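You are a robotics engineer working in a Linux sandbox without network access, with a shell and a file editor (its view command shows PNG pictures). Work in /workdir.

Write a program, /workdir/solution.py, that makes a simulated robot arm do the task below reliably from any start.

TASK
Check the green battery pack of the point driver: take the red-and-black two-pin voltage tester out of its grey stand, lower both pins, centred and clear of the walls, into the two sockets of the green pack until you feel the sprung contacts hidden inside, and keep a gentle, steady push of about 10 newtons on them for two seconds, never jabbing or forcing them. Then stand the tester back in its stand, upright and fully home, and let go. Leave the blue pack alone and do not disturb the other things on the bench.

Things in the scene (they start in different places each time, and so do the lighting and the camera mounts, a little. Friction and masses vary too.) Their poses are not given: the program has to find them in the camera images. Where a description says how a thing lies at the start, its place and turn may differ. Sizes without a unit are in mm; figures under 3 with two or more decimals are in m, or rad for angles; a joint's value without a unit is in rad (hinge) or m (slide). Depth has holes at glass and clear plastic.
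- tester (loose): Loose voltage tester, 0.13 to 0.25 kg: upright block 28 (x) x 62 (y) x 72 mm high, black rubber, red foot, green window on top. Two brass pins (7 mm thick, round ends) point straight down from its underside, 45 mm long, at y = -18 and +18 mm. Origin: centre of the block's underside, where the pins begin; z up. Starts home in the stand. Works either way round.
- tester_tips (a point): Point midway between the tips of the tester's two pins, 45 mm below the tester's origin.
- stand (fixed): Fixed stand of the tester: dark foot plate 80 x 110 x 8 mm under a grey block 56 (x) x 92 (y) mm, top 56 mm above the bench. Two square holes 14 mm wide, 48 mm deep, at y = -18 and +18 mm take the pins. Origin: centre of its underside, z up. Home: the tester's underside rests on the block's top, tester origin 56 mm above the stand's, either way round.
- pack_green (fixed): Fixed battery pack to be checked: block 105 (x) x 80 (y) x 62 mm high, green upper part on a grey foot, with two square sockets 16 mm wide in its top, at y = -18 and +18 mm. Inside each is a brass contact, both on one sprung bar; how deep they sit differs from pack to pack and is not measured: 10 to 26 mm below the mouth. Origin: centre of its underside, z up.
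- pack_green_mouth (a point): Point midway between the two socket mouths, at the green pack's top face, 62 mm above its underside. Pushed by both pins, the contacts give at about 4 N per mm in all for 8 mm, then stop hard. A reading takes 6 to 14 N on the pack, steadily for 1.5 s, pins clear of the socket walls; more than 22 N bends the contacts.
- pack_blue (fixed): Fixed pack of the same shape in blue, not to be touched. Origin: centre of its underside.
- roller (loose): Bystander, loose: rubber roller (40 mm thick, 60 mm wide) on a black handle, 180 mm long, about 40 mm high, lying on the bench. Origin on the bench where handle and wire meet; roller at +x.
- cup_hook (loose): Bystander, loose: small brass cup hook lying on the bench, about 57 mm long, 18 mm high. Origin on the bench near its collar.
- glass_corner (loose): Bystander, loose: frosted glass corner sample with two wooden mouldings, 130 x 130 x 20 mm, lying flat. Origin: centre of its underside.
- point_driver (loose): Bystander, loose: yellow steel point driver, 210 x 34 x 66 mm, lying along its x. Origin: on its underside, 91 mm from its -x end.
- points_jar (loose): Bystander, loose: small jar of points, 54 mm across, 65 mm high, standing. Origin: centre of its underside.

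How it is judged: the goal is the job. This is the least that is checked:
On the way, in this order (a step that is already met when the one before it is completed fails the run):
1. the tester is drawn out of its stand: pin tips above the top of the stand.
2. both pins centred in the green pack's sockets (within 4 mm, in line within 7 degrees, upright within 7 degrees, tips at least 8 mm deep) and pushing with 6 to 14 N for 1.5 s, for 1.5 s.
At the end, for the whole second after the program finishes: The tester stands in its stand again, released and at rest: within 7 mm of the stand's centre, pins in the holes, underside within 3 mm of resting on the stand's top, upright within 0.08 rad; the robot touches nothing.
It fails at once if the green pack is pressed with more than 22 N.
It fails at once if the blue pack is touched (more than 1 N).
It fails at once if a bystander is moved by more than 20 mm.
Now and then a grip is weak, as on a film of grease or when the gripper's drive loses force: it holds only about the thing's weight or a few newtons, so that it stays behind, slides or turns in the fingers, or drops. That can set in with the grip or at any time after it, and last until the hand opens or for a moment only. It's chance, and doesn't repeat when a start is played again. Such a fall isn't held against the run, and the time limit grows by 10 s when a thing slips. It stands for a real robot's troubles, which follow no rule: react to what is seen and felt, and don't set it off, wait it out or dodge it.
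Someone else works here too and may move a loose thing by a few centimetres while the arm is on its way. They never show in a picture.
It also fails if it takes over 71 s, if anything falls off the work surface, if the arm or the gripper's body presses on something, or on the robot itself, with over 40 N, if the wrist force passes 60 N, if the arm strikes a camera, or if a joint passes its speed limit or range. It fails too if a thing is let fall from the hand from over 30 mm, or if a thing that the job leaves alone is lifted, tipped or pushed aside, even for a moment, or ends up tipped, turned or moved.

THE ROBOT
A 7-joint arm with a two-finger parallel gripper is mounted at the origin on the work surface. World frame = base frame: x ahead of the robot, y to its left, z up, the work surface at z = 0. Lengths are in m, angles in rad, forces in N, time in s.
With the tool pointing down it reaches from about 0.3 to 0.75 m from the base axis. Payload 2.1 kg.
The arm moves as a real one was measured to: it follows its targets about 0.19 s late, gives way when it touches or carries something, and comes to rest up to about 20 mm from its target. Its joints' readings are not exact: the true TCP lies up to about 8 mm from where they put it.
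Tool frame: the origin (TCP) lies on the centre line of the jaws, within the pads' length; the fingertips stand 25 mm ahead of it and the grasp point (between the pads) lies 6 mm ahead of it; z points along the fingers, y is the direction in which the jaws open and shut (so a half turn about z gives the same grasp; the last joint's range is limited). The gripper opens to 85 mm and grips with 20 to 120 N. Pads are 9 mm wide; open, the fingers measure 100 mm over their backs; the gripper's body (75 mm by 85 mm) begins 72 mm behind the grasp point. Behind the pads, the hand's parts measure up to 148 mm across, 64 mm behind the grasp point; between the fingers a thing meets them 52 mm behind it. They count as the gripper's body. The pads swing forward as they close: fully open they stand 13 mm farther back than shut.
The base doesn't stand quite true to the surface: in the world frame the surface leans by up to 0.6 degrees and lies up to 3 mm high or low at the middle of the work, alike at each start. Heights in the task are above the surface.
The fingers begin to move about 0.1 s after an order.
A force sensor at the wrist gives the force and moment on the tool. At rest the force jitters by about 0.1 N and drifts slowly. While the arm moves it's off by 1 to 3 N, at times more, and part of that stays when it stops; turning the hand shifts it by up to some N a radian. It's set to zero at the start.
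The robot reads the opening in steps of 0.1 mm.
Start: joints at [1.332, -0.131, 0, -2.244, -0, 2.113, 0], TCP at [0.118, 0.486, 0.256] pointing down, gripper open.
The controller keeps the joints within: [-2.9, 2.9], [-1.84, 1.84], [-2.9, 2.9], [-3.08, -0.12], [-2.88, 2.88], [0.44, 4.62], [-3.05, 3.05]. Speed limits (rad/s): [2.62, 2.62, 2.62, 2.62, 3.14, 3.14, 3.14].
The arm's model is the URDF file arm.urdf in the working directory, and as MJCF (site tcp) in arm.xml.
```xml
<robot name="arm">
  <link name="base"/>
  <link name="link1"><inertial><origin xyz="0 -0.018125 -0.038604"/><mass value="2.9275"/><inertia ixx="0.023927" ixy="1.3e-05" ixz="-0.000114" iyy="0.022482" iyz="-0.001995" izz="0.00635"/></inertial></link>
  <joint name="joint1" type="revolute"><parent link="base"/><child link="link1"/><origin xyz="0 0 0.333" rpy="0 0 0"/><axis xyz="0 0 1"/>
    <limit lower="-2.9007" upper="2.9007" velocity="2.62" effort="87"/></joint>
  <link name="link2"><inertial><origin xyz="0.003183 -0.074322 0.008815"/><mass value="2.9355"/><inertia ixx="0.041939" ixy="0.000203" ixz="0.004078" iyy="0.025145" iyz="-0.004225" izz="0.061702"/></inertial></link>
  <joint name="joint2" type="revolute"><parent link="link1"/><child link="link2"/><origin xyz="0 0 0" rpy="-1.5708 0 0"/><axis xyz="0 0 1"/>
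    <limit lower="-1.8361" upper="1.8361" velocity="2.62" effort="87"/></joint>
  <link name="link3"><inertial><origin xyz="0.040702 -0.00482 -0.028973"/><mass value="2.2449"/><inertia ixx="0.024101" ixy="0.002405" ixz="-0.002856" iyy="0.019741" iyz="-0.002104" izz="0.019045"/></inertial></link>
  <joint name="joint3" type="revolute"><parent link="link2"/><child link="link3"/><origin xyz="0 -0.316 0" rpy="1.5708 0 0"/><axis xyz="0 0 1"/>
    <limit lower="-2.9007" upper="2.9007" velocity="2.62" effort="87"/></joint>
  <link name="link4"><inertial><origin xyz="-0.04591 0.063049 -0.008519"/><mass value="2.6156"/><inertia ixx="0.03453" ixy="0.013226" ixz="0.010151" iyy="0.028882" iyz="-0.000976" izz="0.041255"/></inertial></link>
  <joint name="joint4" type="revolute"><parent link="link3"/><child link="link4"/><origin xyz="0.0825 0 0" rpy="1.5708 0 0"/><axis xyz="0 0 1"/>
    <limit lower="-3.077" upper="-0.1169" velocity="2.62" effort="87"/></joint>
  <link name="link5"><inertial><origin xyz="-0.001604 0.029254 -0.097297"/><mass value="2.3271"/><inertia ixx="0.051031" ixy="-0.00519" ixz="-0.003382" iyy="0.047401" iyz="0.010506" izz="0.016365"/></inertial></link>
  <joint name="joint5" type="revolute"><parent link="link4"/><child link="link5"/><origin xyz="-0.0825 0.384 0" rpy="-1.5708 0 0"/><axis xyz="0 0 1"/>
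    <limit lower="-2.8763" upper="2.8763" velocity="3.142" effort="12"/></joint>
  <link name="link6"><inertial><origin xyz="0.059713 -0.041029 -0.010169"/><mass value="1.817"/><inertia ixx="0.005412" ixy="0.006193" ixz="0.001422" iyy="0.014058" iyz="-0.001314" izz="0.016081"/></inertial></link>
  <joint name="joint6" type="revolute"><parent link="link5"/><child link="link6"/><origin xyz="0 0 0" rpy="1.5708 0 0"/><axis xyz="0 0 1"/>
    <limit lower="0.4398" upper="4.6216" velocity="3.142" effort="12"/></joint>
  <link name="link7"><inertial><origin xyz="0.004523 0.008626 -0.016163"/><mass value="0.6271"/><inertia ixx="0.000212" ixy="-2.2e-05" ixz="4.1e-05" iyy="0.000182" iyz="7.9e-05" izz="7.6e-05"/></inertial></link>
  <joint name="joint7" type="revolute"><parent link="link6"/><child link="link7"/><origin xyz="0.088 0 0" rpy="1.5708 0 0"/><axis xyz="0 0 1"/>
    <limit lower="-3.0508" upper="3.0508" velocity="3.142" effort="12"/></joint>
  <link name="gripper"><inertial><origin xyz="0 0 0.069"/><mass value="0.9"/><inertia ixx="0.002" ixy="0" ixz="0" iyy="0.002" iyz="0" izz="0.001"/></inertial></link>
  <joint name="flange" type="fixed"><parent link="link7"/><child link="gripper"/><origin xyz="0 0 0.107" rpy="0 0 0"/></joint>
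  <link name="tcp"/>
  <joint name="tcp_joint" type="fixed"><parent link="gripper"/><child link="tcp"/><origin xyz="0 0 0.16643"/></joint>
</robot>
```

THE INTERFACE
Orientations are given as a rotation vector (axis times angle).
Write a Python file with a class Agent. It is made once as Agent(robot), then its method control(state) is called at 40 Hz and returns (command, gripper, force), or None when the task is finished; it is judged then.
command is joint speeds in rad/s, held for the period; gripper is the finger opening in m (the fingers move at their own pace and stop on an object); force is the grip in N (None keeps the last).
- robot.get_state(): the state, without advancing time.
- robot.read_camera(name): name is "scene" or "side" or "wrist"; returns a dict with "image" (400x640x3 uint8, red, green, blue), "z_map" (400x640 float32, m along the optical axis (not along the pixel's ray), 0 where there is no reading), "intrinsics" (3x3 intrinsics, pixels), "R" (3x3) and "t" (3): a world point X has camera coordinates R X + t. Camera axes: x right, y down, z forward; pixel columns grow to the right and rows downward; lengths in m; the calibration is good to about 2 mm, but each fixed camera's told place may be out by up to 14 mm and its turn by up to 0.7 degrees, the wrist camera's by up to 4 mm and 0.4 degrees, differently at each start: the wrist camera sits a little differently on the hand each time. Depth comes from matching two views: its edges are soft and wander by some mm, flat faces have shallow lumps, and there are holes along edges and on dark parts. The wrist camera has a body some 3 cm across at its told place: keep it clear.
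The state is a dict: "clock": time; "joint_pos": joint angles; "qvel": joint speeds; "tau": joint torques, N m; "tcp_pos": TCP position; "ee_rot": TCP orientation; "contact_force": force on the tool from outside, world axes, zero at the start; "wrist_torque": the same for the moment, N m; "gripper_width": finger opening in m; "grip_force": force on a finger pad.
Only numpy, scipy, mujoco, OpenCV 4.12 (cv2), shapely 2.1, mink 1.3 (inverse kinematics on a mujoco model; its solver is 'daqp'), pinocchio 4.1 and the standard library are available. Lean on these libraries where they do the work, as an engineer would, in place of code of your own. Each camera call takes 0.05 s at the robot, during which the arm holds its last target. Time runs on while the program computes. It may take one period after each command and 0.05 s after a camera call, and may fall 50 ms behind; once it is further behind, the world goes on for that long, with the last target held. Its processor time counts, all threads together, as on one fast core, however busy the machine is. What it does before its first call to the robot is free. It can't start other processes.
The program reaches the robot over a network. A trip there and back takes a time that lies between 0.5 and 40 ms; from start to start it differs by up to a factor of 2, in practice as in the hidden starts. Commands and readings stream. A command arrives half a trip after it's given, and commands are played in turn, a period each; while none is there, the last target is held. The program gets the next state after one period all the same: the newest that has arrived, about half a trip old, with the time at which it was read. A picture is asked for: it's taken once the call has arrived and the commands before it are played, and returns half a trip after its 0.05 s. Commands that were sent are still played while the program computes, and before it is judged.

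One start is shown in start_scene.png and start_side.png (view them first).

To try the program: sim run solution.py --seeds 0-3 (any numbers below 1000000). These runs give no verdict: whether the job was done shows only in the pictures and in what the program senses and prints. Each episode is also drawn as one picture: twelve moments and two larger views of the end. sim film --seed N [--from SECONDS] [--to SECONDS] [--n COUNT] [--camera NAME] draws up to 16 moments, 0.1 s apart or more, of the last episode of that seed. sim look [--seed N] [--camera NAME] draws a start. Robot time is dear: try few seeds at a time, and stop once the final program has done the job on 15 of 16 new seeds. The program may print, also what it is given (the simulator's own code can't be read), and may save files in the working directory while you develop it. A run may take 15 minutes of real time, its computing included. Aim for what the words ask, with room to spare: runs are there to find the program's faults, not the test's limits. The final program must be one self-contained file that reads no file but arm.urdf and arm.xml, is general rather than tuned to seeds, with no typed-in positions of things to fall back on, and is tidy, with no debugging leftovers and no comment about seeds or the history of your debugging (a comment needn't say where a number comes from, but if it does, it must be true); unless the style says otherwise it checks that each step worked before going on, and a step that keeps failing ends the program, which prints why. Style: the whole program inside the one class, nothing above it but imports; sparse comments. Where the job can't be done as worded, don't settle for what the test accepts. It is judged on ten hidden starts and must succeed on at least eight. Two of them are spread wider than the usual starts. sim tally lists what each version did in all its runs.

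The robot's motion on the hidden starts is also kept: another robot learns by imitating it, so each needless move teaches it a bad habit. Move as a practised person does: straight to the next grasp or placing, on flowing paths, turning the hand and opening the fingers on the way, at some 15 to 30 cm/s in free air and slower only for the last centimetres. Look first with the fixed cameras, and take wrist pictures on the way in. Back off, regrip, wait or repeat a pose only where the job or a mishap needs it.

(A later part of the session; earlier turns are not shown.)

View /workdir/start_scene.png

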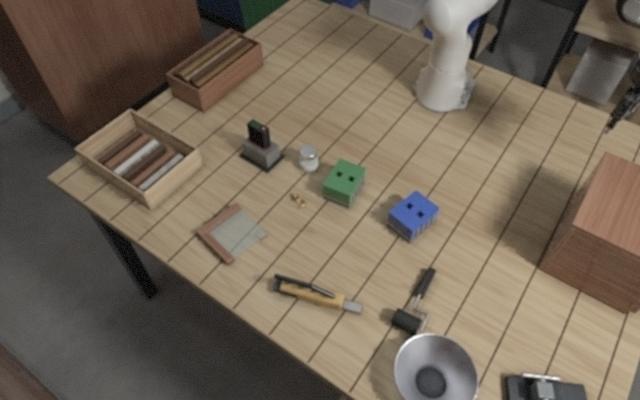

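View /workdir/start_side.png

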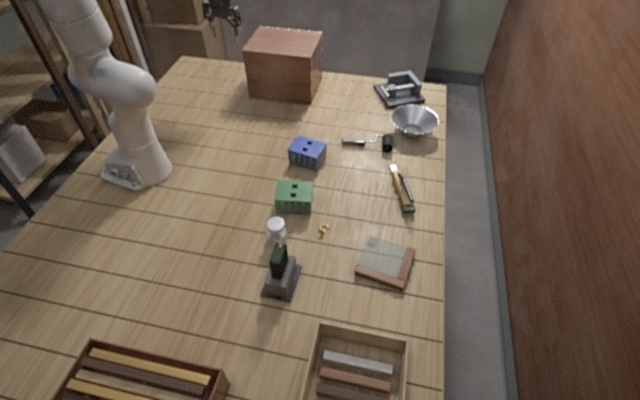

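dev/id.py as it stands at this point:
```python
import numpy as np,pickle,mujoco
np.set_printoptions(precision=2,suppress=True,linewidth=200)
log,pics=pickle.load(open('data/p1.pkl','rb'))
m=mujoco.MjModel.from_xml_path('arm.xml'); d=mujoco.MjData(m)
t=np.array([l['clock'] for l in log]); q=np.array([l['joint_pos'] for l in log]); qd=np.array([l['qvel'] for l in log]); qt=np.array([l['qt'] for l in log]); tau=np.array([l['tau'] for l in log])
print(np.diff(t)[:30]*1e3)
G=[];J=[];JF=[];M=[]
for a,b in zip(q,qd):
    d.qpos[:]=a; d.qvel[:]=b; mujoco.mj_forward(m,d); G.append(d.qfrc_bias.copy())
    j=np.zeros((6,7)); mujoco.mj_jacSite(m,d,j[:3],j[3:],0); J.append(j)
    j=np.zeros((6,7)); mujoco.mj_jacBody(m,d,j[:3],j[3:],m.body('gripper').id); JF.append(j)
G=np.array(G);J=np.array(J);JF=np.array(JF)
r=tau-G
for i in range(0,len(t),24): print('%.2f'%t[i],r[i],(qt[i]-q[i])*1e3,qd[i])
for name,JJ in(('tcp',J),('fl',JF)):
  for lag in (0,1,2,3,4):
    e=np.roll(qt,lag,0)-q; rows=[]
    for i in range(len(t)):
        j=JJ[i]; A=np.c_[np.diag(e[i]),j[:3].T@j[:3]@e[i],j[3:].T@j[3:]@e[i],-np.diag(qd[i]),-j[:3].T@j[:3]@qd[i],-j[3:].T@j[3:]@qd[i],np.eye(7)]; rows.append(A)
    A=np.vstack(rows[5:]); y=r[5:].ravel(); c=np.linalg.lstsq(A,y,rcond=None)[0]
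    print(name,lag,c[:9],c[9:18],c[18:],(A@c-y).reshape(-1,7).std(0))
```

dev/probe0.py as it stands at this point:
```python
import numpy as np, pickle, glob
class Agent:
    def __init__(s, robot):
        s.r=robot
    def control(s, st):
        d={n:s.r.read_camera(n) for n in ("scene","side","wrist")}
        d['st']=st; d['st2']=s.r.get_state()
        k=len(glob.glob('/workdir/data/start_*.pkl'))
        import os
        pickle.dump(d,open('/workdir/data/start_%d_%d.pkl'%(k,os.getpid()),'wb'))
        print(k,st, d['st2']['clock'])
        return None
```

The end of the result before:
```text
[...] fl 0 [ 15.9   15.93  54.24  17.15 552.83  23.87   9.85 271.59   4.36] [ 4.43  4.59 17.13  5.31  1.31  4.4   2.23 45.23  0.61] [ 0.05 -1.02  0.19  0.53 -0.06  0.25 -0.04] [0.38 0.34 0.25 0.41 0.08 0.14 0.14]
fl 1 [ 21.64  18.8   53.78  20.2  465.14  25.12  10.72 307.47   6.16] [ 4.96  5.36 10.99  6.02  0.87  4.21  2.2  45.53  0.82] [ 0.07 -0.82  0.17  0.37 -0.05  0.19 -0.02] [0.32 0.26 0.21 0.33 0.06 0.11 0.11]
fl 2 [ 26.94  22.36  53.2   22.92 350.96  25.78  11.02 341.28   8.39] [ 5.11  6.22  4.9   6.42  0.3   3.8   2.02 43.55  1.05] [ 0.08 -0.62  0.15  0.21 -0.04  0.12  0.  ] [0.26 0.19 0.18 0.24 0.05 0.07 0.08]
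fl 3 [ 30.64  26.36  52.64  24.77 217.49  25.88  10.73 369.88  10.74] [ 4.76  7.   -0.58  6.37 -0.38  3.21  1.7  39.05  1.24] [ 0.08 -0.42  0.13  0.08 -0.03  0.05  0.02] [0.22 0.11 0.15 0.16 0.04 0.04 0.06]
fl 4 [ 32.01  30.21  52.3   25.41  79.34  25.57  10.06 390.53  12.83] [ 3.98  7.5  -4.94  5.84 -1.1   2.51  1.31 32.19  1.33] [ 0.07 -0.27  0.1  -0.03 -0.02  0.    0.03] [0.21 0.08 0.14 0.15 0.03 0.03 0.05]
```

```bash
cd /workdir; cat >> dev/id.py <<'E'
print('----')
from scipy.optimize import least_squares
tt=np.arange(0,t[-1]+.1,.001)
kt=np.c_[t,t+.025].ravel(); kq=np.stack([np.roll(qt,1,0),qt],1).reshape(-1,7); kq[0]=qt[0]
QT=np.stack([np.interp(tt,kt+np.arange(len(kt))*1e-9,kq[:,j]) for j in range(7)],1)
from scipy.signal import lfilter
def f(p,ret=False):
    a=np.exp(-.001/p[1]); F=lfilter([1-a],[1,-a],QT-QT[0],axis=0)+QT[0]
    e=np.stack([np.interp(t-p[0],tt,F[:,j]) for j in range(7)],1)-q; rows=[]
    for i in range(len(t)):
        j=JF[i]; rows.append(np.c_[np.diag(e[i]),j[:3].T@j[:3]@e[i],j[3:].T@j[3:]@e[i],-np.diag(qd[i]),-j[:3].T@j[:3]@qd[i],-j[3:].T@j[3:]@qd[i],np.eye(7)])
    A=np.vstack(rows); y=r.ravel(); c=np.linalg.lstsq(A,y,rcond=None)[0]
    if ret: print(p*1e3,c[:9],c[9:18],c[18:],(A@c-y).reshape(-1,7).std(0))
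    return A@c-y
for p0 in([.06,.02],[.03,.06]): f(least_squares(f,p0,diff_step=.02,bounds=(0,1)).x,True)
for j in range(7):
    s=(abs(qd[:,j])>.012)&(abs(qd[:,j])<.15)
    print(j,[np.percentile(r[s&(qd[:,j]*g>0),j],[10,50,90]) for g in (1,-1) if (s&(qd[:,j]*g>0)).any()])
E
python dev/id.py | sed -n '/----/,$p'
```

```text
----
[48.86 14.03] [ 41.99  27.24  50.32  25.33 109.68  25.32  10.05 399.18  13.93] [ 6.07  7.23  5.21  6.52 -0.27  2.8   1.56 39.05  1.59] [ 0.12 -0.25  0.12 -0.08 -0.01 -0.03  0.04] [0.1  0.07 0.08 0.1  0.03 0.03 0.03]
[48.93 14.  ] [ 42.    27.24  50.31  25.33 109.43  25.32  10.05 399.22  13.94] [ 6.07  7.23  5.21  6.52 -0.27  2.8   1.56 39.04  1.59] [ 0.12 -0.25  0.12 -0.08 -0.01 -0.03  0.04] [0.1  0.07 0.08 0.1  0.03 0.03 0.03]
0 [array([0.57, 1.05, 1.58]), array([-1.3 , -0.52,  0.15])]
1 [array([-3.58, -1.65, -0.01]), array([-4.12, -3.02, -2.89])]
2 [array([0.98, 0.99, 1.  ]), array([-1.86, -1.19,  1.6 ])]
3 [array([2.21, 2.77, 3.86]), array([-0.12,  0.6 ,  1.39])]
4 [array([-0.18, -0.16, -0.16])]
5 [array([1.01, 1.07, 1.22]), array([-0.07, -0.01,  0.21])]
6 [array([0.34, 0.36, 0.45]), array([-0.43, -0.36, -0.34])]
```

```bash
cd /workdir; cat > dev/v4.py <<'E'
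import numpy as np,pickle,cv2
np.set_printoptions(precision=2,suppress=True,linewidth=200)
log,pics=pickle.load(open('data/p1.pkl','rb'))
out=[]
for i in (4,5,6):
    c=pics[i]
    v,u=np.mgrid[:400,:640]; K=c['intrinsics']; z=c['z_map']
    P=np.stack([(u-K[0,2])/K[0,0]*z,(v-K[1,2])/K[1,1]*z,z],-1)
    W=(P-c['t'])@c['R']; C=-c['R'].T@c['t']
    A=np.concatenate([W[...,:2],np.ones((400,640,1))],-1); k=(z>0)&(abs(W[...,2])<.03)
    for th in (.01,.005,.003,.003):
        co=np.linalg.lstsq(A[k],W[k][:,2],rcond=None)[0]; k=(z>0)&(abs(A@co-W[...,2])<th)
    n=np.r_[-co[:2],1]; n/=np.linalg.norm(n); h=(W-[0,0,co[2]])@n
    m=(z>0)&(abs(h-.128)<.004)&(abs(u-310)<25); print('top',np.median(h[m])*1e3)
    def bp(uv,hh):
        r=np.c_[(uv-K[:2,2])/K[0,0],np.ones(len(uv))]@c['R']; return C+r*((hh-(C-[0,0,co[2]])@n)/(r@n))[:,None]
    im=cv2.resize(cv2.GaussianBlur(c['image'],(0,0),.6),None,fx=4,fy=4,interpolation=cv2.INTER_CUBIC).astype(float)
    g=im[...,1]-im[...,0]; g[:,:1100]=0; g[:,1400:]=0
    for nm,f in (('win',g),('dot',im[...,0]-im[...,1]-20*(im[...,0]<2*im[...,2]))):
        if nm=='dot': f[:,:1180]=0; f[:,1320:]=0; f[:int(cy)]=0; f[1330:]=0; f[cv2.resize(h,None,fx=4,fy=4,interpolation=0)<.12]=0
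        mm=(f>np.percentile(f[f>8],70)/2).astype(np.uint8); cs=max(cv2.findContours(mm,0,1)[0],key=cv2.contourArea)[:,0]; cy=cs[:,1].max()
        w=bp((cs+.5)/4-.5,.128)[:,:2]*1e3; ct=cv2.moments(w.astype(np.float32)); print(nm,cv2.minAreaRect(w.astype(np.float32)),ct['m00'],ct['m10']/ct['m00'],ct['m01']/ct['m00'])
        if nm=='win': r=cv2.minAreaRect(w.astype(np.float32))
    a=np.radians(r[2]); ex=np.array([np.cos(a),np.sin(a),0]); ex-=n*(n@ex); ey=np.cross(n,ex); o=np.r_[np.array(r[0])/1e3,0]; o[2]=co[2]+co[:2]@o[:2]+(.128)/n[2]
    for dz in (0,-.072):
        gy,gx=np.mgrid[-60:60:.2,-40:40:.2]*1e-3; X=o+gx[...,None]*ex+gy[...,None]*ey+n*dz; p=(X@c['R'].T+c['t'])@K.T
        R=cv2.remap(c['image'],(p[...,0]/p[...,2]).astype(np.float32),(p[...,1]/p[...,2]).astype(np.float32),cv2.INTER_CUBIC); R=(255*(R/255.)**.6).astype(np.uint8)
        R[::50,::4]=255; R[::4,::50]=255
        if i>4: out.append(R[...,::-1])
cv2.imwrite('pics/z.png',np.hstack(out))
E
python dev/v4.py
```

View /workdir/pics/z.png

```text
top 128.13913788463393
win ((449.8635559082031, 67.3430404663086), (19.277408599853516, 33.36054992675781), 22.480619430541992) 591.9286262165406 449.82321402586007 67.43387024961477
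dot ((438.851806640625, 93.28486633300781), (7.0060930252075195, 7.489415645599365), 17.916536331176758) 42.807465298101306 438.87708692330136 93.29844861872206
top 128.2948526068337
win ((448.71343994140625, 67.95198059082031), (19.942201614379883, 34.36822509765625), 22.159887313842773) 646.3932206149912 448.7054246519093 67.93430648388829
dot ((437.7615051269531, 93.94157409667969), (7.413602828979492, 7.730377197265625), 17.331256866455078) 44.16447127843276 437.73688060349514 93.96255279320772
top 128.16127516890333
win ((447.8449401855469, 68.43936157226562), (20.453285217285156, 35.064857482910156), 22.573217391967773) 685.7480425261892 447.8338439105656 68.50118649700843
dot ((437.02392578125, 94.30418395996094), (5.76177978515625, 5.729323863983154), 52.6148796081543) 25.36477319325786 437.0333623761584 94.33891203416263
```

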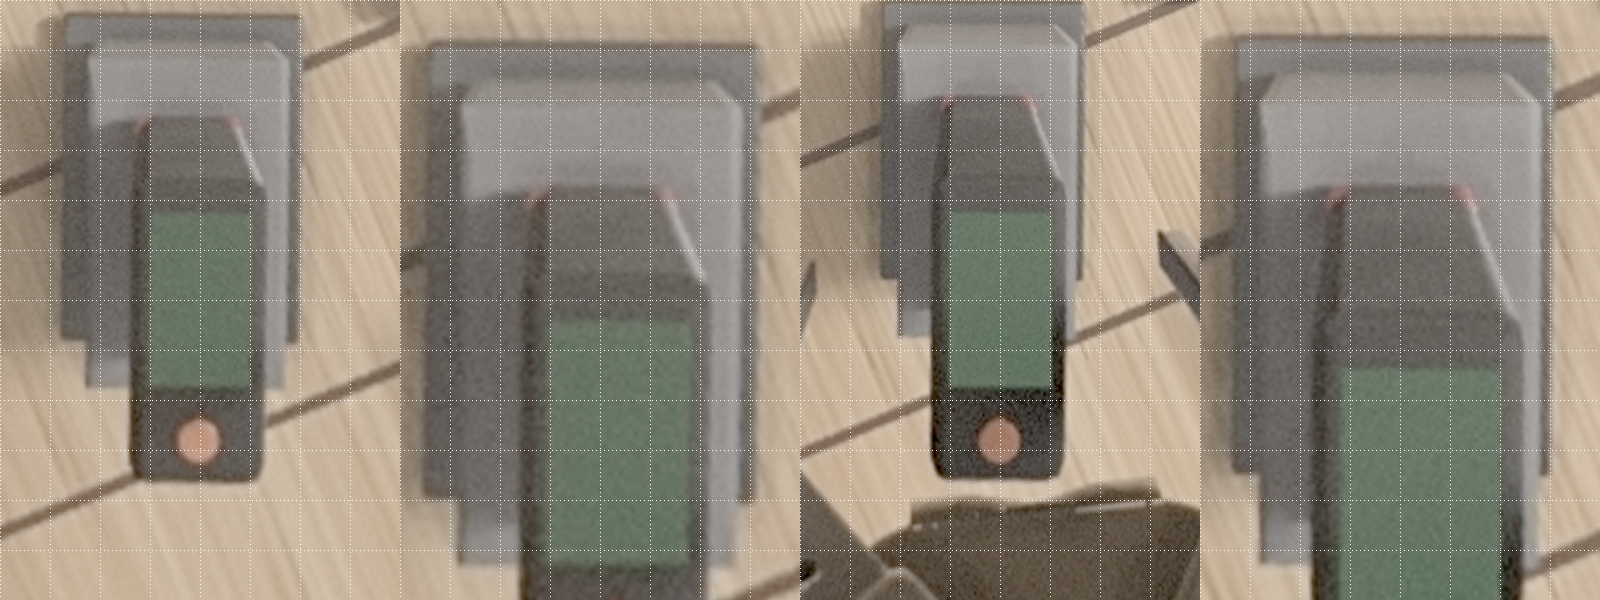

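```bash
cd /workdir; cat > dev/plant.py <<'E'
import numpy as np,mujoco,pickle
KQ=np.array([40,30,50,25,35,25,10.]); KD=np.array([6,7.2,5.2,6.5,3,2.8,1.5]); KX=np.array([400]*3+[15]*3); DX=np.array([39]*3+[1.6]*3)
class Plant:
    def __init__(s,fr,load,q0,delay=.049):
        s.m=m=mujoco.MjModel.from_xml_path('/workdir/arm.xml'); m.opt.timestep=.0025; m.opt.gravity[:]=0; m.dof_frictionloss[:]=fr; m.dof_solimp[:,:2]=.999; m.dof_solref[:,0]=.006; m.dof_damping[:]=KD
        s.d=mujoco.MjData(m); s.d.qpos[:]=q0; mujoco.mj_forward(m,s.d); s.load=load; s.qt=np.array(q0,float); s.f=s.qt.copy(); s.buf=[s.qt.copy()]*int(round(delay/.0025)); s.J=np.zeros((6,7)); s.Jt=np.zeros((6,7)); s.floor=-1; s.F=0; s.b=m.body('gripper').id
    def step(s,v,T=.025):
        m,d=s.m,s.d
        for i in range(int(round(T/.0025))):
            s.qt=s.qt+v*.0025; s.buf.append(s.qt); s.f+=(s.buf.pop(0)-s.f)*.165
            mujoco.mj_jacBody(m,d,s.J[:3],s.J[3:],s.b); J=s.J; e=s.f-d.qpos
            tip=d.site_xpos[0]+d.site_xmat[0].reshape(3,3)[:,2]*.093; s.tip=tip
            s.F=max(0,(s.floor-tip[2])*4000); mujoco.mj_jac(m,d,s.Jt[:3],s.Jt[3:],tip,s.b)
            d.qfrc_applied[:]=KQ*e+J.T@(KX*(J@e)-DX*(J@d.qvel))-J[2]*s.load+s.Jt[2]*s.F
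            mujoco.mj_step(m,d)
if __name__=='__main__':
    from scipy.optimize import least_squares
    np.set_printoptions(precision=2,suppress=True,linewidth=200)
    log,_=pickle.load(open('data/p1.pkl','rb'))
    t=np.array([l['clock'] for l in log]); q=np.array([l['joint_pos'] for l in log]); qt=np.array([l['qt'] for l in log])
    def f(p):
        P=Plant(np.r_[p[:4],.4,p[4:6]],p[6],qt[0]); P.step(np.zeros(7),.5); o=[]
        for i in range(len(t)-1):
            if log[i]['tag']=='lift': P.load=p[6]+p[7]
            o.append(P.d.qpos-q[i]); P.step((qt[i]-P.qt)*40)
            if t[i+1]-t[i]>.03: P.step(np.zeros(7),t[i+1]-t[i]-.025)
        return np.array(o).ravel()
    r=least_squares(f,[.8,.9,.9,.9,.5,.36,4.5,2.2],diff_step=.03,max_nfev=10); print(r.x,r.fun.reshape(-1,7).std(0)*1e3)
E
time python dev/plant.py
```

```text
[0.69 0.95 0.67 0.76 0.72 0.39 3.88 1.33] [1.06 1.79 0.49 1.9  0.47 2.01 2.67]

real	0m26.399s
user	0m27.709s
sys	0m0.092s
```

```bash
cd /workdir; cat > solution.py <<'E'
from collections import deque
from types import SimpleNamespace

import cv2
import mink
import mujoco
import numpy as np
from scipy.optimize import least_squares
from scipy.spatial.transform import Rotation


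class Agent:
    """Takes the tester from its stand, presses it into the green pack and puts it back.

    Poses are 4x4 matrices. The job is a generator that yields once per control period.
    """

    class Failure(Exception):
        pass

    DT = 0.025
    SPEED = 0.30
    OPEN, GRIP = 0.060, 70.0
    PUSH, HOLD_TIME = 10.0, 2.2
    PIN, TESTER_TOP, GRASP_HEIGHT = 0.045, 0.072, 0.050
    CARRY_HEIGHT, HOVER = 0.100, 0.010
    TRIES = 4
    FLAT, FULL = [0, 1, 5], [0, 1, 2, 3, 4, 5]

    # Boxes are (half x, half y, bottom, top); rims are rectangles (centre y, half x, half y, z).
    TESTER_BOX = (0.0133, 0.0303, 0.0, 0.072)
    WINDOW = (-0.0064, 0.010, 0.0175, 0.0725)
    STAND_BOX = (0.028, 0.046, -0.1, 0.056)
    STAND_RIMS = [(0, 0.028, 0.046, 0.056), (0, 0.040, 0.055, 0.006)]
    STAND_HOLES = [(y, 0.007, 0.007, 0.056) for y in (-0.018, 0.018)]
    PACK_BOX = (0.0525, 0.040, -0.1, 0.062)
    PACK_RIMS = [(0, 0.0525, 0.040, 0.062)]
    PACK_HOLES = [(y, 0.008, 0.008, 0.062) for y in (-0.018, 0.018)]

    # The arm's own impedance, friction, uncompensated load and delay, which the servo cancels.
    JOINT_K = np.diag([40.0, 30, 50, 25, 35, 25, 10])
    JOINT_D = np.diag([6.0, 7.2, 5.2, 6.5, 3, 2.8, 1.5])
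    FLANGE_K = np.diag([400.0] * 3 + [15.0] * 3)
    FLANGE_D = np.diag([39.0] * 3 + [1.6] * 3)
    FRICTION = np.array([0.7, 0.9, 0.67, 0.8, 0.35, 0.55, 0.36])
    HAND_LOAD, TESTER_LOAD, DELAY_TICKS = 4.0, 1.8, 3
    SPEED_LIMIT = np.array([2.62] * 4 + [3.14] * 3)

    def __init__(self, robot):
        self.robot = robot
        self.model = mujoco.MjModel.from_xml_path("arm.xml")
        self.ik = mink.Configuration(self.model)
        self.tcp_task = mink.FrameTask("tcp", "site", 1.0, 1.0)
        self.elbow_task = mink.PostureTask(self.model, [0, 0, 0.05, 0, 0, 0, 0])
        self.elbow_task.set_target(np.zeros(7))
        self.moves = []
        self.forces = deque(maxlen=6)
        self.tare = np.zeros(3)
        self.opening = self.OPEN
        self.held = None
        self.script = self.job()

    def control(self, state):
        self.state = state
        self.tcp = self.pose(state["tcp_pos"], state["ee_rot"])
        self.forces.append(state["contact_force"])
        try:
            next(self.script)
        except StopIteration:
            return None
        except self.Failure as reason:
            print("Stopped:", reason)
            return None
        return self.servo(), self.opening, self.GRIP

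    # ---------------------------------------------------------------- the job

    def job(self):
        self.start_servo()
        self.survey()
        yield from self.reach()
        yield from self.take()
        yield from self.check_pack()
        yield from self.put_back()
        print("Pack checked; the tester is back in its stand.")

    def reach(self):
        above = self.grasp_over(self.stand)
        above[2] = self.goal[2]
        duration = self.move(above, self.SPEED)
        self.swing_clear_of_base(duration)
        yield from self.until(lambda: self.distance_to_go() < 0.10)
        self.find_tester_in_stand()
        self.move(self.grasp_over(self.stand, 0.06), 0.2, at_least=self.time_to_go() + 0.3)
        yield from self.until(lambda: self.time_to_go() < 0.35)
        for _ in range(self.TRIES):
            if self.find_tester_in_stand():
                return
            yield from self.wait(0.3)
        raise self.Failure("the wrist camera does not find the tester in its stand")

    def take(self):
        for _ in range(self.TRIES):
            self.move(self.grasp_on(self.tester), 0.12, at_least=0.6)
            yield from self.settle(0.0015)
            yield from self.close()
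            self.move(self.over(self.stand, self.CARRY_HEIGHT - self.stand.top), 0.15)
            yield from self.until(lambda: self.clearance(self.stand) > -0.025)
            if self.find_tester_in_hand(self.snapshot()) < 0.003:
                return
            print("The tester slipped in its stand; gripping it again.")
            self.halt()
            yield from self.lower_into(self.stand)
            yield from self.open()
            self.find_tester_in_stand()
        raise self.Failure("the tester keeps slipping out of the fingers")

    def check_pack(self):
        for _ in range(self.TRIES):
            yield from self.carry_to(self.pack)
            yield from self.lower_into(self.pack)
            if self.clearance(self.pack) > -0.006:
                print("The pins missed the sockets; trying again.")
                continue
            if (yield from self.press()):
                return
        raise self.Failure("no steady reading on the green pack")

    def put_back(self):
        for _ in range(self.TRIES):
            yield from self.carry_to(self.stand)
            yield from self.lower_into(self.stand)
            if self.clearance(self.stand) < 0.003 - self.PIN:
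                break
            print("The tester is not home; trying again.")
        else:
            raise self.Failure("the tester does not go home in its stand")
        yield from self.open()
        self.move(self.goal + [0, 0, 0.07, 0, 0, 0], 0.15)
        yield from self.until(lambda: not self.moves)
        if not self.find_tester_in_stand():
            raise self.Failure("the tester is not standing in its stand")

    def carry_to(self, site):
        start = min((self.stand, self.pack), key=self.offset)
        self.move(self.over(start, self.CARRY_HEIGHT - start.top), 0.15)
        yield from self.until(lambda: self.clearance(start) > 0.008)
        self.move(self.over(site, self.CARRY_HEIGHT - site.top), self.SPEED)
        yield from self.until(lambda: self.distance_to_go() < 0.04)
        self.sight(site)
        self.move(self.over(site, self.HOVER), 0.1, at_least=self.time_to_go() + 0.2)
        for _ in range(self.TRIES):
            yield from self.until(lambda: self.time_to_go() < 0.15)
            seen = self.sight(site)
            self.move(self.over(site, self.HOVER), 0.05, at_least=0.25)
            if seen and self.offset(site) < 0.004:
                yield from self.until(lambda: self.offset(site) < 0.0012, timeout=1.5)
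                return
            yield from self.wait(0.3)
        raise self.Failure(f"cannot line the pins up with the {site.name}")

    def lower_into(self, site):
        """Lowers the pins along the holes until something is felt."""
        self.tare = np.mean(self.forces, axis=0)
        while self.load(site) < 2.5 and self.clearance(site) > -site.depth - 0.004:
            fast = -site.free_depth + 0.005 < self.clearance(site) < -0.003
            self.advance(site, 0.06 if fast else 0.025 if self.clearance(site) > -0.003 else 0.012)
            yield

    def press(self):
        site, steady_since = self.pack, self.state["clock"]
        deadline = steady_since + 7.0
        while self.state["clock"] < deadline:
            error = self.PUSH - self.load(site)
            self.advance(site, 0.0006 * error)
            if abs(error) > 1.5:
                steady_since = self.state["clock"]
            if self.state["clock"] - steady_since > self.HOLD_TIME:
                self.sight(site)
                return self.offset(site) < 0.003
            yield
        return False

    def close(self):
        self.opening = 0.0
        yield from self.until(lambda: self.state["grip_force"] > 0.7 * self.GRIP, timeout=0.8)
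        if not 0.022 < self.state["gripper_width"] < 0.034:
            raise self.Failure("the fingers did not close on the tester")
        self.held = np.linalg.inv(self.tcp) @ self.tester

    def open(self):
        self.halt()
        self.opening, self.held = self.OPEN, None
        yield from self.until(lambda: self.state["gripper_width"] > 0.042, timeout=1.0)

    # ---------------------------------------------------------------- geometry

    @staticmethod
    def pose(position, rotvec=(0, 0, 0)):
        pose = np.eye(4)
        pose[:3, :3] = cv2.Rodrigues(np.array(rotvec, float))[0]
        pose[:3, 3] = position
        return pose

    @staticmethod
    def local(pose, points):
        return (points - pose[:3, 3]) @ pose[:3, :3]

    @staticmethod
    def tilt_to(axis):
        """Rotation vector that takes the world's z onto the axis."""
        normal = np.array([-axis[1], axis[0], 0.0])
        return normal * np.arctan2(np.linalg.norm(normal), axis[2]) / max(np.linalg.norm(normal), 1e-9)

    def hand_pose(self, coords):
        """TCP pose from hand coordinates (x, y, z, yaw, tilt about x, tilt about y)."""
        tilted = self.pose(coords[:3], [*coords[4:], 0])
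        return tilted @ self.pose([0, 0, 0], [0, 0, coords[3]]) @ np.diag([1, -1, -1, 1])

    def hand_coords(self, pose, near_yaw):
        tilt = self.tilt_to(-pose[:3, 2])
        x_axis = self.pose([0, 0, 0], tilt)[:3, :3].T @ pose[:3, 0]
        turn = np.arctan2(x_axis[1], x_axis[0]) - near_yaw
        return np.array([*pose[:3, 3], near_yaw + (turn + np.pi) % (2 * np.pi) - np.pi, *tilt[:2]])

    def either_way(self, pose, in_hand, near_yaw):
        """Hand coordinates that put the held frame on the pose, whichever way round is nearer."""
        ways = (pose, pose @ np.diag([-1, -1, 1, 1]))
        options = [self.hand_coords(way @ np.linalg.inv(in_hand), near_yaw) for way in ways]
        return min(options, key=lambda coords: abs(coords[3] - near_yaw))

    def grasp_on(self, tester):
        in_hand = self.pose([0, 0, self.GRASP_HEIGHT], np.array([1, 1, 0]) * np.pi / np.sqrt(2))
        return self.either_way(tester, in_hand, self.goal[3] if self.held is not None else self.stand.yaw)

    def grasp_over(self, site, height=0.0):
        return self.grasp_on(site.pose @ self.pose([0, 0, site.top + height]))

    def over(self, site, clearance):
        """Hand coordinates that hold the pin tips centred at this height above the site's mouth."""
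        return self.either_way(site.pose @ self.pose([0, 0, site.top + clearance + self.PIN]), self.held, site.yaw)

    def tips(self, site, tcp=None):
        tester = (self.tcp if tcp is None else tcp) @ self.held
        return self.local(site.pose, (tester @ [0, 0, -self.PIN, 1])[:3]) - [0, 0, site.top]

    def clearance(self, site):
        return self.tips(site)[2]

    def offset(self, site):
        return np.linalg.norm(self.tips(site)[:2])

    def load(self, site):
        return (np.mean(list(self.forces)[-2:], axis=0) - self.tare) @ site.pose[:3, 2]

    # ---------------------------------------------------------------- motion

    def start_servo(self):
        self.target = np.array(self.state["joint_pos"])
        self.ik.update(self.target)
        self.planned = deque([self.target.copy()] * (self.DELAY_TICKS + 1), maxlen=self.DELAY_TICKS + 1)
        self.ref = self.hand_coords(self.tcp, self.target[0] - self.target[6])
        self.goal = self.ref.copy()
        self.bias, self.correction = np.zeros(7), np.zeros(7)

    def shift(self, delta, duration, delay=0.0):
        """Adds a smooth stroke to the reference. Strokes overlap, so that paths flow."""
        ticks = max(1, round(duration / self.DT))
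        time = (np.arange(ticks) + 0.5) / ticks
        ramp = min(0.5, 0.55 / duration)
        speed = np.sin(np.pi / 2 * np.minimum(1, np.minimum(time, 1 - time) / ramp)) ** 2
        shares = np.r_[np.zeros(round(delay / self.DT)), speed / speed.sum()]
        self.moves.append((np.array(delta), deque(shares)))
        self.goal = self.goal + delta

    def move(self, goal, speed, at_least=0.2):
        delta = goal - self.goal
        swing = np.arctan2(goal[1], goal[0]) - np.arctan2(self.goal[1], self.goal[0])
        turn = max(abs(delta[3]), abs(delta[3] - swing), np.linalg.norm(delta[4:]))
        cruise = max(np.linalg.norm(delta[:3]) / speed, turn / 1.3)
        duration = max(cruise + min(cruise, 0.55), at_least)
        self.shift(delta, duration)
        return duration

    def swing_clear_of_base(self, duration):
        middle = (self.ref + self.goal)[:2] / 2
        radius = np.linalg.norm(middle)
        bulge = np.r_[middle / radius * max(0, 0.38 - radius), 0, 0, 0, 0]
        self.shift(bulge, duration / 2)
        self.shift(-bulge, duration / 2, delay=duration / 2)

    def advance(self, site, speed):
        self.shift(np.r_[-site.pose[:3, 2] * speed * self.DT, 0, 0, 0], 0.1)

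    def halt(self):
        self.moves.clear()
        self.goal = self.ref.copy()

    def time_to_go(self):
        return self.DT * max((len(shares) for _, shares in self.moves), default=0)

    def distance_to_go(self):
        return np.linalg.norm(self.goal[:3] - self.tcp[:3, 3])

    def wait(self, duration):
        for _ in range(round(duration / self.DT)):
            yield

    def until(self, condition, timeout=8.0):
        deadline = self.state["clock"] + timeout
        while not condition() and self.state["clock"] < deadline:
            yield

    def settle(self, tolerance):
        yield from self.until(lambda: self.time_to_go() < 0.2)
        yield from self.until(lambda: self.distance_to_go() < tolerance, timeout=1.0)

    def servo(self):
        for delta, shares in self.moves:
            self.ref = self.ref + delta * shares.popleft()
        self.moves = [move for move in self.moves if move[1]]
        self.tcp_task.set_target(mink.SE3.from_matrix(self.hand_pose(self.ref)))
        for _ in range(2):
            step = mink.solve_ik(self.ik, [self.tcp_task, self.elbow_task], 1.0, "daqp", 1e-5)
            self.ik.integrate_inplace(step, 1.0)
        joints = self.ik.q
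        speed = (joints - self.planned[-1]) / self.DT
        self.planned.append(joints)
        error = np.clip(self.planned[0] - self.state["joint_pos"], -0.02, 0.02)

        jac = np.zeros((6, 7))
        mujoco.mj_jacBody(self.model, self.ik.data, jac[:3], jac[3:], self.model.body("gripper").id)
        stiffness = self.JOINT_K + jac.T @ self.FLANGE_K @ jac
        damping = self.JOINT_D + jac.T @ self.FLANGE_D @ jac
        weight = self.HAND_LOAD + self.TESTER_LOAD * (self.held is not None)
        slow = np.exp(-np.abs(speed).max() / 0.3)
        self.bias += self.KI * slow * self.DT * stiffness @ np.clip(error, -0.005, 0.005)
        self.bias = np.clip(self.bias, -self.BI * self.FRICTION, self.BI * self.FRICTION)
        friction = self.KF * self.FRICTION * np.tanh(speed / self.V0 + error / self.E0)
        torque = friction + self.bias + jac[2] * weight
        self.correction += self.AL * (np.linalg.solve(stiffness, torque) + self.KP * error - self.correction)
        wanted = joints + self.correction + np.linalg.solve(stiffness, damping @ speed)
        wanted = np.clip(wanted, self.model.jnt_range[:, 0] + 0.03, self.model.jnt_range[:, 1] - 0.03)
        command = np.clip((wanted - self.target) / self.DT, -0.8 * self.SPEED_LIMIT, 0.8 * self.SPEED_LIMIT)
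        self.target += command * self.DT
        return command

    KI, BI, KF, V0, E0, AL, KP = 3.0, 12.0, 0.8, 0.01, 0.003, 0.5, 0.5

    # ---------------------------------------------------------------- vision

    def snapshot(self, name="wrist", stride=3):
        """Takes a picture; adds its point cloud and the bench's plane as this picture sees it."""
        shot = self.robot.read_camera(name)
        view = SimpleNamespace(image=shot["image"], depth=shot["z_map"], K=shot["intrinsics"], camera=np.eye(4))
        view.camera[:3, :3], view.camera[:3, 3] = shot["R"].T, -shot["R"].T @ shot["t"]
        rows, cols = np.nonzero(view.depth[::stride, ::stride])
        rows, cols = rows * stride, cols * stride
        rays = np.c_[cols, rows, np.ones(len(rows))] @ np.linalg.inv(view.K).T
        view.points = (rays * view.depth[rows, cols, None] - shot["t"]) @ shot["R"]
        view.colours = view.image[rows, cols].astype(float)
        sample = view.points[:: max(1, len(rows) // 4000)]
        sample = sample[(np.hypot(*sample[:, :2].T) < 0.9) & (np.abs(sample[:, 2]) < 0.05)]
        if len(sample) < 100:
            raise self.Failure(f"the {name} camera does not see the bench")
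        terms = np.c_[sample[:, :2], np.ones(len(sample))]
        plane = np.array([0, 0, np.median(sample[:, 2])])
        for band in (0.015, 0.008, 0.005, 0.003):
            flat = np.abs(terms @ plane - sample[:, 2]) < band
            plane = np.linalg.lstsq(terms[flat], sample[flat, 2], rcond=None)[0]
        view.bench = self.pose([0, 0, plane[2]], self.tilt_to([-plane[0], -plane[1], 1]))
        view.heights = self.local(view.bench, view.points)[:, 2]
        return view

    def on_bench(self, view, pose):
        """The same place and turn, standing on the bench as the view sees it."""
        flat = np.linalg.inv(view.bench) @ pose
        return view.bench @ self.pose([*flat[:2, 3], 0], [0, 0, np.arctan2(flat[1, 0], flat[0, 0])])

    def project(self, view, pose, points):
        seen = self.local(np.linalg.inv(pose) @ view.camera, points)
        return (seen @ view.K.T)[:, :2] / seen[:, 2:], seen[:, 2]

    @staticmethod
    def surface_distance(points, boxes):
        distances = []
        for half_x, half_y, bottom, top in boxes:
            gap = np.abs(points - [0, 0, (top + bottom) / 2]) - [half_x, half_y, (top - bottom) / 2]
            distances.append(np.linalg.norm(np.maximum(gap, 0), axis=1) + np.minimum(gap.max(axis=1), 0))
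        return np.min(distances, axis=0)

    def adjust(self, pose, free, residuals):
        """Moves the pose in its free directions to minimise the residuals; returns it and the cost."""
        def moved(values):
            twist = np.zeros(6)
            twist[free] = values
            return pose @ self.pose(twist[:3] * 0.001, twist[3:] * 0.02)

        fit = least_squares(lambda values: residuals(moved(values - 10)), np.full(len(free), 10.0),
                            loss="cauchy", max_nfev=12, ftol=1e-3)
        return moved(fit.x - 10), fit.cost

    def fit_cloud(self, pose, points, boxes, noise):
        points = points[:: 1 + len(points) // 300]
        return self.adjust(pose, self.FLAT, lambda p: self.surface_distance(self.local(p, points), boxes) / noise)

    @staticmethod
    def outline(rims=(), lines=()):
        """Sample points and directions along rectangles and straight lines."""
        lines = list(lines)
        for y, half_x, half_y, z in rims:
            corners = [(a * half_x, y + b * half_y, z) for a, b in ((1, 1), (-1, 1), (-1, -1), (1, -1))]
            lines += zip(corners, corners[1:] + corners[:1])
        points, directions = [], []
        for start, end in np.array(lines):
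            length = np.linalg.norm(end - start)
            count = max(6, round(length / 0.003))
            points.append(start + np.linspace(0.002, length - 0.002, count)[:, None] * (end - start) / length)
            directions.append(np.tile((end - start) / length, (count, 1)))
        return np.vstack(points), np.vstack(directions)

    def match_edges(self, view, pose, outline, reach):
        """Finds the image edge near each unhidden outline point; returns their residual function."""
        if not hasattr(view, "smooth"):
            view.smooth = cv2.GaussianBlur(cv2.sqrt(view.image.astype(np.float32)), (5, 5), 0.7)
            view.nearest = cv2.erode(np.where(view.depth > 0, view.depth, np.float32(9)), np.ones((7, 7)))
        points, directions = outline
        pixels, depths = self.project(view, pose, points)
        along = self.project(view, pose, points + 0.001 * directions)[0] - pixels
        normals = along[:, ::-1] * [1, -1] / np.linalg.norm(along, axis=1, keepdims=True)
        inside = np.clip(pixels, 6, np.array(view.depth.shape[::-1]) - 7)
        cols, rows = np.rint(inside).astype(int).T
        visible = (inside == pixels).all(axis=1) & (view.nearest[rows, cols] > depths - 0.02)
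        steps = np.arange(-reach - 0.5, reach + 0.6, 0.25)
        probes = (pixels[:, None] + steps[:, None] * normals[:, None]).astype(np.float32)
        profiles = cv2.remap(view.smooth, probes, None, cv2.INTER_CUBIC)
        contrast = np.linalg.norm(profiles[:, 4:] - profiles[:, :-4], axis=2)
        steps = steps[2:-2]
        peaks = (contrast[:, 1:-1] >= contrast[:, :-2]) & (contrast[:, 1:-1] >= contrast[:, 2:])
        score = peaks * contrast[:, 1:-1] * np.exp(-((steps[1:-1] / reach) ** 2))
        good = visible & (score.max(axis=1) > 0.25)
        found = (pixels + steps[1 + score.argmax(axis=1), None] * normals)[good]
        points, normals = points[good], normals[good]
        return lambda p: ((self.project(view, p, points)[0] - found) * normals).sum(axis=1) / 0.5

    def fit_edges(self, view, pose, outline, free, extra=lambda pose: []):
        """Fits the outline to the picture; returns the pose and the number of points that agree."""
        for reach in (5, 2.5):
            edges = self.match_edges(view, pose, outline, reach)
            if len(edges(pose)) < 10:
                return pose, 0
            pose = self.adjust(pose, free, lambda p: np.r_[edges(p), extra(p)])[0]
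        return pose, np.sum(np.abs(edges(pose)) < 2)

    def survey(self):
        """Finds the stand and the green pack roughly with the fixed cameras."""
        views = [self.snapshot(name, stride=1) for name in ("scene", "side")]
        x, y, _ = np.vstack([view.points for view in views]).T
        height = np.concatenate([view.heights for view in views])
        keep = (height > 0.02) & (x > 0.2) & (np.hypot(x, y) < 0.85)
        red, green, blue = np.vstack([view.colours for view in views])[keep].T
        x, y, height = x[keep], y[keep], height[keep]
        grid = np.arange(-0.9, 0.9, 0.005)

        def density(mask, spread):
            return cv2.GaussianBlur(np.histogram2d(x[mask], y[mask], (grid, grid))[0], (0, 0), spread / 0.005)

        def locate(name, evidence, boxes, radius):
            centre = grid[list(np.unravel_index(evidence.argmax(), evidence.shape))]
            fits = []
            for view in views:
                near = view.points[(view.heights > 0.02) & (view.heights < 0.14)]
                near = near[np.linalg.norm(near[:, :2] - centre, axis=1) < radius]
                if len(near) > 100:
                    guesses = [self.on_bench(view, self.pose([*centre, 0], [0, 0, a])) for a in (-1, 0, 1)]
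                    fits.append(min((self.fit_cloud(g, near, boxes, 0.005) for g in guesses), key=lambda f: f[1])[0])
            if not fits or evidence.max() < 0.1:
                raise self.Failure(f"the fixed cameras do not find the {name}")
            yaw = np.angle(sum(complex(fit[0, 0], fit[1, 0]) ** 2 for fit in fits)) / 2
            return self.pose([*np.mean([fit[:2, 3] for fit in fits], axis=0), 0], [0, 0, yaw])

        grey = np.abs(red - blue) < 0.2 * green + 4
        tester = density(grey & (green < 90) & (height > 0.085) & (height < 0.14), 0.02)
        block = density(grey & (height < 0.065), 0.03)
        lid = density((green > 1.1 * red) & (green > 1.05 * blue) & (np.abs(height - 0.058) < 0.015), 0.03)
        self.stand = SimpleNamespace(name="stand", top=0.056, depth=self.PIN, free_depth=self.PIN)
        self.stand.boxes = [self.STAND_BOX, (*self.TESTER_BOX[:2], 0, self.stand.top + self.TESTER_TOP)]
        self.stand.outline = self.outline(self.STAND_RIMS + self.STAND_HOLES)
        self.stand.pose = locate("stand", np.sqrt(tester * block), self.stand.boxes, 0.07)
        self.pack = SimpleNamespace(name="green pack", top=0.062, depth=0.030, free_depth=0.010, boxes=[self.PACK_BOX])
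        self.pack.outline = self.outline(self.PACK_RIMS + self.PACK_HOLES)
        self.pack.pose = locate("green pack", lid, self.pack.boxes, 0.08)
        self.choose_hand_turns()

    def choose_hand_turns(self):
        """Picks the ways round that need the least turning within the last joint's range."""
        def options(site):
            yaws = np.arctan2(site.pose[1, 1], site.pose[0, 1]) + np.pi * np.arange(-2, 3)
            return yaws[np.abs(yaws - np.arctan2(site.pose[1, 3], site.pose[0, 3])) < 2.7]

        pairs = [(a, b) for a in options(self.stand) for b in options(self.pack)]
        self.stand.yaw, self.pack.yaw = min(pairs, key=lambda p: abs(p[0] - self.goal[3]) + 2 * abs(p[1] - p[0]))

    def find_site(self, view, site):
        """Refines the stand's or the pack's pose from a wrist picture; says whether it was seen."""
        pose = self.on_bench(view, site.pose)
        around = np.abs(self.local(pose, view.points)[:, :2]) < np.array(site.boxes[0][:2]) + 0.025
        points = view.points[around.all(axis=1) & (view.heights > 0.02) & (view.heights < site.top + 0.005)]
        if len(points) < 60:
            return False
        pose = self.fit_cloud(pose, points, site.boxes, 0.004)[0]
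        pose, support = self.fit_edges(view, pose, site.outline, self.FLAT)
        if support >= 40:
            site.pose = pose
        return support >= 40

    def fit_tester(self, view, pose, points, free):
        half_x, half_y, _, top = self.TESTER_BOX
        side = np.sign(self.local(pose, view.camera[:3, 3])[1])
        foot = [((-0.011, side * half_y, 0), (0.011, side * half_y, 0))]
        flanks = [((x, side * (half_y - 0.003), 0.01), (x, side * (half_y - 0.003), top - 0.006)) for x in (-half_x, half_x)]
        outline = self.outline([self.WINDOW], foot * 3 + flanks)
        return self.fit_edges(view, pose, outline, free,
                              lambda p: self.surface_distance(self.local(p, points), [self.TESTER_BOX]) / 0.001)

    def find_tester_in_stand(self):
        view = self.snapshot()
        if not self.find_site(view, self.stand):
            return False
        home = self.stand.pose @ self.pose([0, 0, self.stand.top])
        inside = np.abs(self.local(home, view.points) - [0, 0, 0.045]) < [0.010, 0.04, 0.035]
        points = view.points[inside.all(axis=1)]
        fits = [self.fit_tester(view, way, points, self.FLAT) for way in (home, home @ np.diag([-1, -1, 1, 1]))]
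        self.tester, support = max(fits, key=lambda fit: fit[1])
        if not hasattr(self, "mount"):
            self.mount = None
        return support >= 35

    def find_tester_in_hand(self, view):
        """Updates the tester's pose in the hand; returns how far its pin tips have moved there."""
        if self.state["gripper_width"] < 0.02:
            raise self.Failure("the tester was dropped")
        hand = view.camera @ self.camera_to_tcp
        pose = hand @ self.held
        between = np.abs(self.local(hand, view.points) - [0, self.held[1, 3], 0.035]) < [0.07, 0.009, 0.075]
        points = view.points[between.all(axis=1) & (view.heights > 0.068)]
        pose = self.adjust(pose, [1, 2, 3], lambda p: self.surface_distance(self.local(p, points), [self.TESTER_BOX]) / 0.003)[0]
        pose, support = self.fit_tester(view, pose, points, self.FULL)
        before, self.held = self.held, np.linalg.inv(hand) @ pose
        return np.linalg.norm((self.held - before) @ [0, 0, -self.PIN, 1])

    def sight(self, site):
        view = self.snapshot()
        self.find_tester_in_hand(view)
        return self.find_site(view, site)
E
python - <<'E'
import re
s=open('/workdir/solution.py').read()
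s=s.replace('''        if not hasattr(self, "mount"):
            self.mount = None
''','')
s=s.replace('''        self.start_servo()
        self.survey()
''','''        self.start_servo()
        self.camera_to_tcp = np.linalg.inv(self.snapshot().camera) @ self.tcp
        self.survey()
''')
open('/workdir/solution.py','w').write(s)
E
cat > dev/tv.py <<'E'
import sys,pickle,glob,time,numpy as np,cv2
sys.path.insert(0,'.'); from solution import Agent
from scipy.spatial.transform import Rotation as Ro
np.set_printoptions(precision=2,suppress=True,linewidth=200)
class R:
    def read_camera(s,n): return s.d[n]
def show(T): return np.r_[T[:3,3]*1e3,Ro.from_matrix(T[:3,:3]).as_euler('xyz',True)]
r=R()
for f in sorted(glob.glob('data/start_*.pkl'))[::-1]:
    r.d=pickle.load(open(f,'rb')); a=Agent(r); t=time.process_time(); a.control(r.d['st']); print(show(a.stand.pose),show(a.pack.pose),a.stand.yaw,a.pack.yaw,time.process_time()-t)
    if 'start_2' in f: A=a
a=A; log,pics=pickle.load(open('data/p1.pkl','rb'))
fe=a.fit_edges
def w(*k): o=fe(*k); print('   sup',o[1],end=''); return o
a.fit_edges=w
for i,p in enumerate(pics):
    r.d={'wrist':p}; a.state=p['st']; a.tcp=a.pose(p['st']['tcp_pos'],p['st']['ee_rot']); t=time.process_time()
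    if i<7:
        ok=a.find_tester_in_stand(); print(i,ok,show(a.stand.pose),show(np.linalg.inv(a.stand.pose)@a.tester) if ok else '',time.process_time()-t)
        print(a.find_site(a.snapshot(),a.pack),show(a.pack.pose))
    else:
        if i==7: a.held=np.linalg.inv(a.tcp)@a.tester; print(show(a.held))
        v=a.snapshot(); d=a.find_tester_in_hand(v); ok=a.find_site(v,a.pack); t=time.process_time()-t; ok2=a.find_site(v,a.stand)
        print('\n',i,'%.1f'%(d*1e3),show(a.held),(a.held@[0,0,-.045,1])[:3]*1e3,ok,show(a.pack.pose),ok2,show(a.stand.pose),t)
        if i==7: print(show(np.linalg.inv(a.stand.pose)@a.tcp@a.held))
E
OMP_NUM_THREADS=1 OPENBLAS_NUM_THREADS=1 python dev/tv.py
```

```text
[478.   414.44   0.     0.     0.   -24.87] [641.48 -43.26   0.     0.     0.    10.35] 1.1367052814324907 1.751457693805539 0.24687326200000004
[443.32  72.63   0.     0.     0.    19.69] [625.26 197.48   0.     0.     0.    -0.28] 1.914373604646296 1.565961031584231 0.185227731
[ 427.43 -412.97    0.      0.      0.    -21.04] [531.71 137.33   0.     0.     0.   -18.9 ] 1.203534637735113 1.2409051748603528 0.18598783299999988
[477.8   -4.82   0.     0.     0.     8.07] [620.87 231.3    0.     0.     0.   -17.37] 1.7116458570150845 1.2675567956582685 0.19692596499999993
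0 False [443.32  72.63   0.     0.     0.    19.69]  0.0060813280000000525
False [625.26 197.48   0.     0.     0.    -0.28]
1 False [443.32  72.63   0.     0.     0.    19.69]  0.005266714000000006
   sup 0False [625.26 197.48   0.     0.     0.    -0.28]
   sup 107   sup 36   sup 332 True [449.58  74.78   3.09  -0.52  -1.24  23.09] [ 0.22 -1.99 56.   -0.    0.   -0.06] 0.03947579999999995
   sup 139True [631.35 199.44   7.37   0.11  -1.34  -4.32]
   sup 146   sup 43   sup 243 True [450.04  73.74   2.59  -0.67  -1.19  22.9 ] [-0.6  -1.06 56.    0.    0.   -2.29] 0.04007097400000004
   sup 148True [630.97 198.77   6.52  -0.05  -1.36  -4.52]
   sup 165   sup 45   sup 324 True [449.98  73.74   2.54  -0.67  -1.19  22.85] [-0.64 -0.88 56.    0.    0.   -1.64] 0.042887023000000024
   sup 143True [631.05 198.73   6.47  -0.05  -1.36  -4.45]
   sup 167   sup 64   sup 595 True [448.92  74.19   2.72  -0.64  -1.2   22.98] [-0.07 -0.2  56.    0.    0.   -1.65] 0.03743697700000004
   sup 121True [630.06 199.3    6.75  -0.02  -1.36  -4.17]
   sup 148   sup 64   sup 576 True [448.15  74.42   2.88  -0.6   -1.21  22.94] [ 0.06 -0.39 56.    0.    0.   -1.82] 0.03741134800000001
   sup 52True [628.55 199.77   6.95   0.02  -1.35  -4.22]
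[ -0.49   4.05  52.32 179.2    2.37  87.8 ]
   sup 78   sup 67   sup 119
 7 2.2 [  -0.08    3.39   51.77 -179.95    0.94   86.85] [-0.    4.12 96.76] True [629.58 199.79   6.86  -0.    -1.35  -4.34] True [448.09  74.38   2.82  -0.62  -1.2   22.95] 0.03759831200000008
[-0.49  0.05 56.65  0.91  1.41 -0.87]
   sup 81   sup 140   sup 158
 8 1.7 [ -0.99   2.99  51.76 179.25   0.47  86.38] [-1.56  3.4  96.75] True [630.49 199.23   6.63  -0.04  -1.38  -4.36] True [449.5   74.06   2.62  -0.67  -1.21  22.91] 0.03331228399999997
   sup 81   sup 144   sup 158
 9 0.9 [ -1.09   3.58  51.68 179.27   0.93  87.24] [-1.63  4.34 96.67] True [630.45 199.25   6.64  -0.04  -1.38  -4.38] True [449.57  74.2    2.61  -0.67  -1.21  22.87] 0.03188838500000002
   sup 75   sup 127   sup 182
 10 1.4 [ -0.23   3.33  51.76 179.86   0.7   87.03] [-0.31  3.88 96.76] True [630.49 199.46   6.03   0.01  -1.42  -4.21] True [449.87  74.52   1.77  -0.64  -1.26  22.98] 0.034254140999999905
   sup 81   sup 82   sup 167
 11 0.6 [ -0.37   2.97  51.73 179.68   0.42  86.72] [-0.6   3.32 96.73] True [630.77 199.04   5.34   0.02  -1.45  -4.24] True [449.76  75.05   0.96  -0.62  -1.31  22.09] 0.03250885999999986
   sup 66   sup 76   sup 154
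 12 0.5 [ -0.67   3.18  51.77 179.52   0.57  86.8 ] [-1.02  3.65 96.77] True [629.74 199.3    5.2    0.04  -1.45  -4.12] True [449.77  75.1    0.78  -0.6   -1.32  21.96] 0.030605390999999926
   sup 59   sup 81   sup 142
 13 0.4 [ -0.87   2.99  51.77 179.4    0.46  86.7 ] [-1.32  3.38 96.77] True [630.48 199.06   5.2    0.03  -1.46  -4.1 ] True [449.42  75.17   0.73  -0.61  -1.33  21.89] 0.031101632999999795
```

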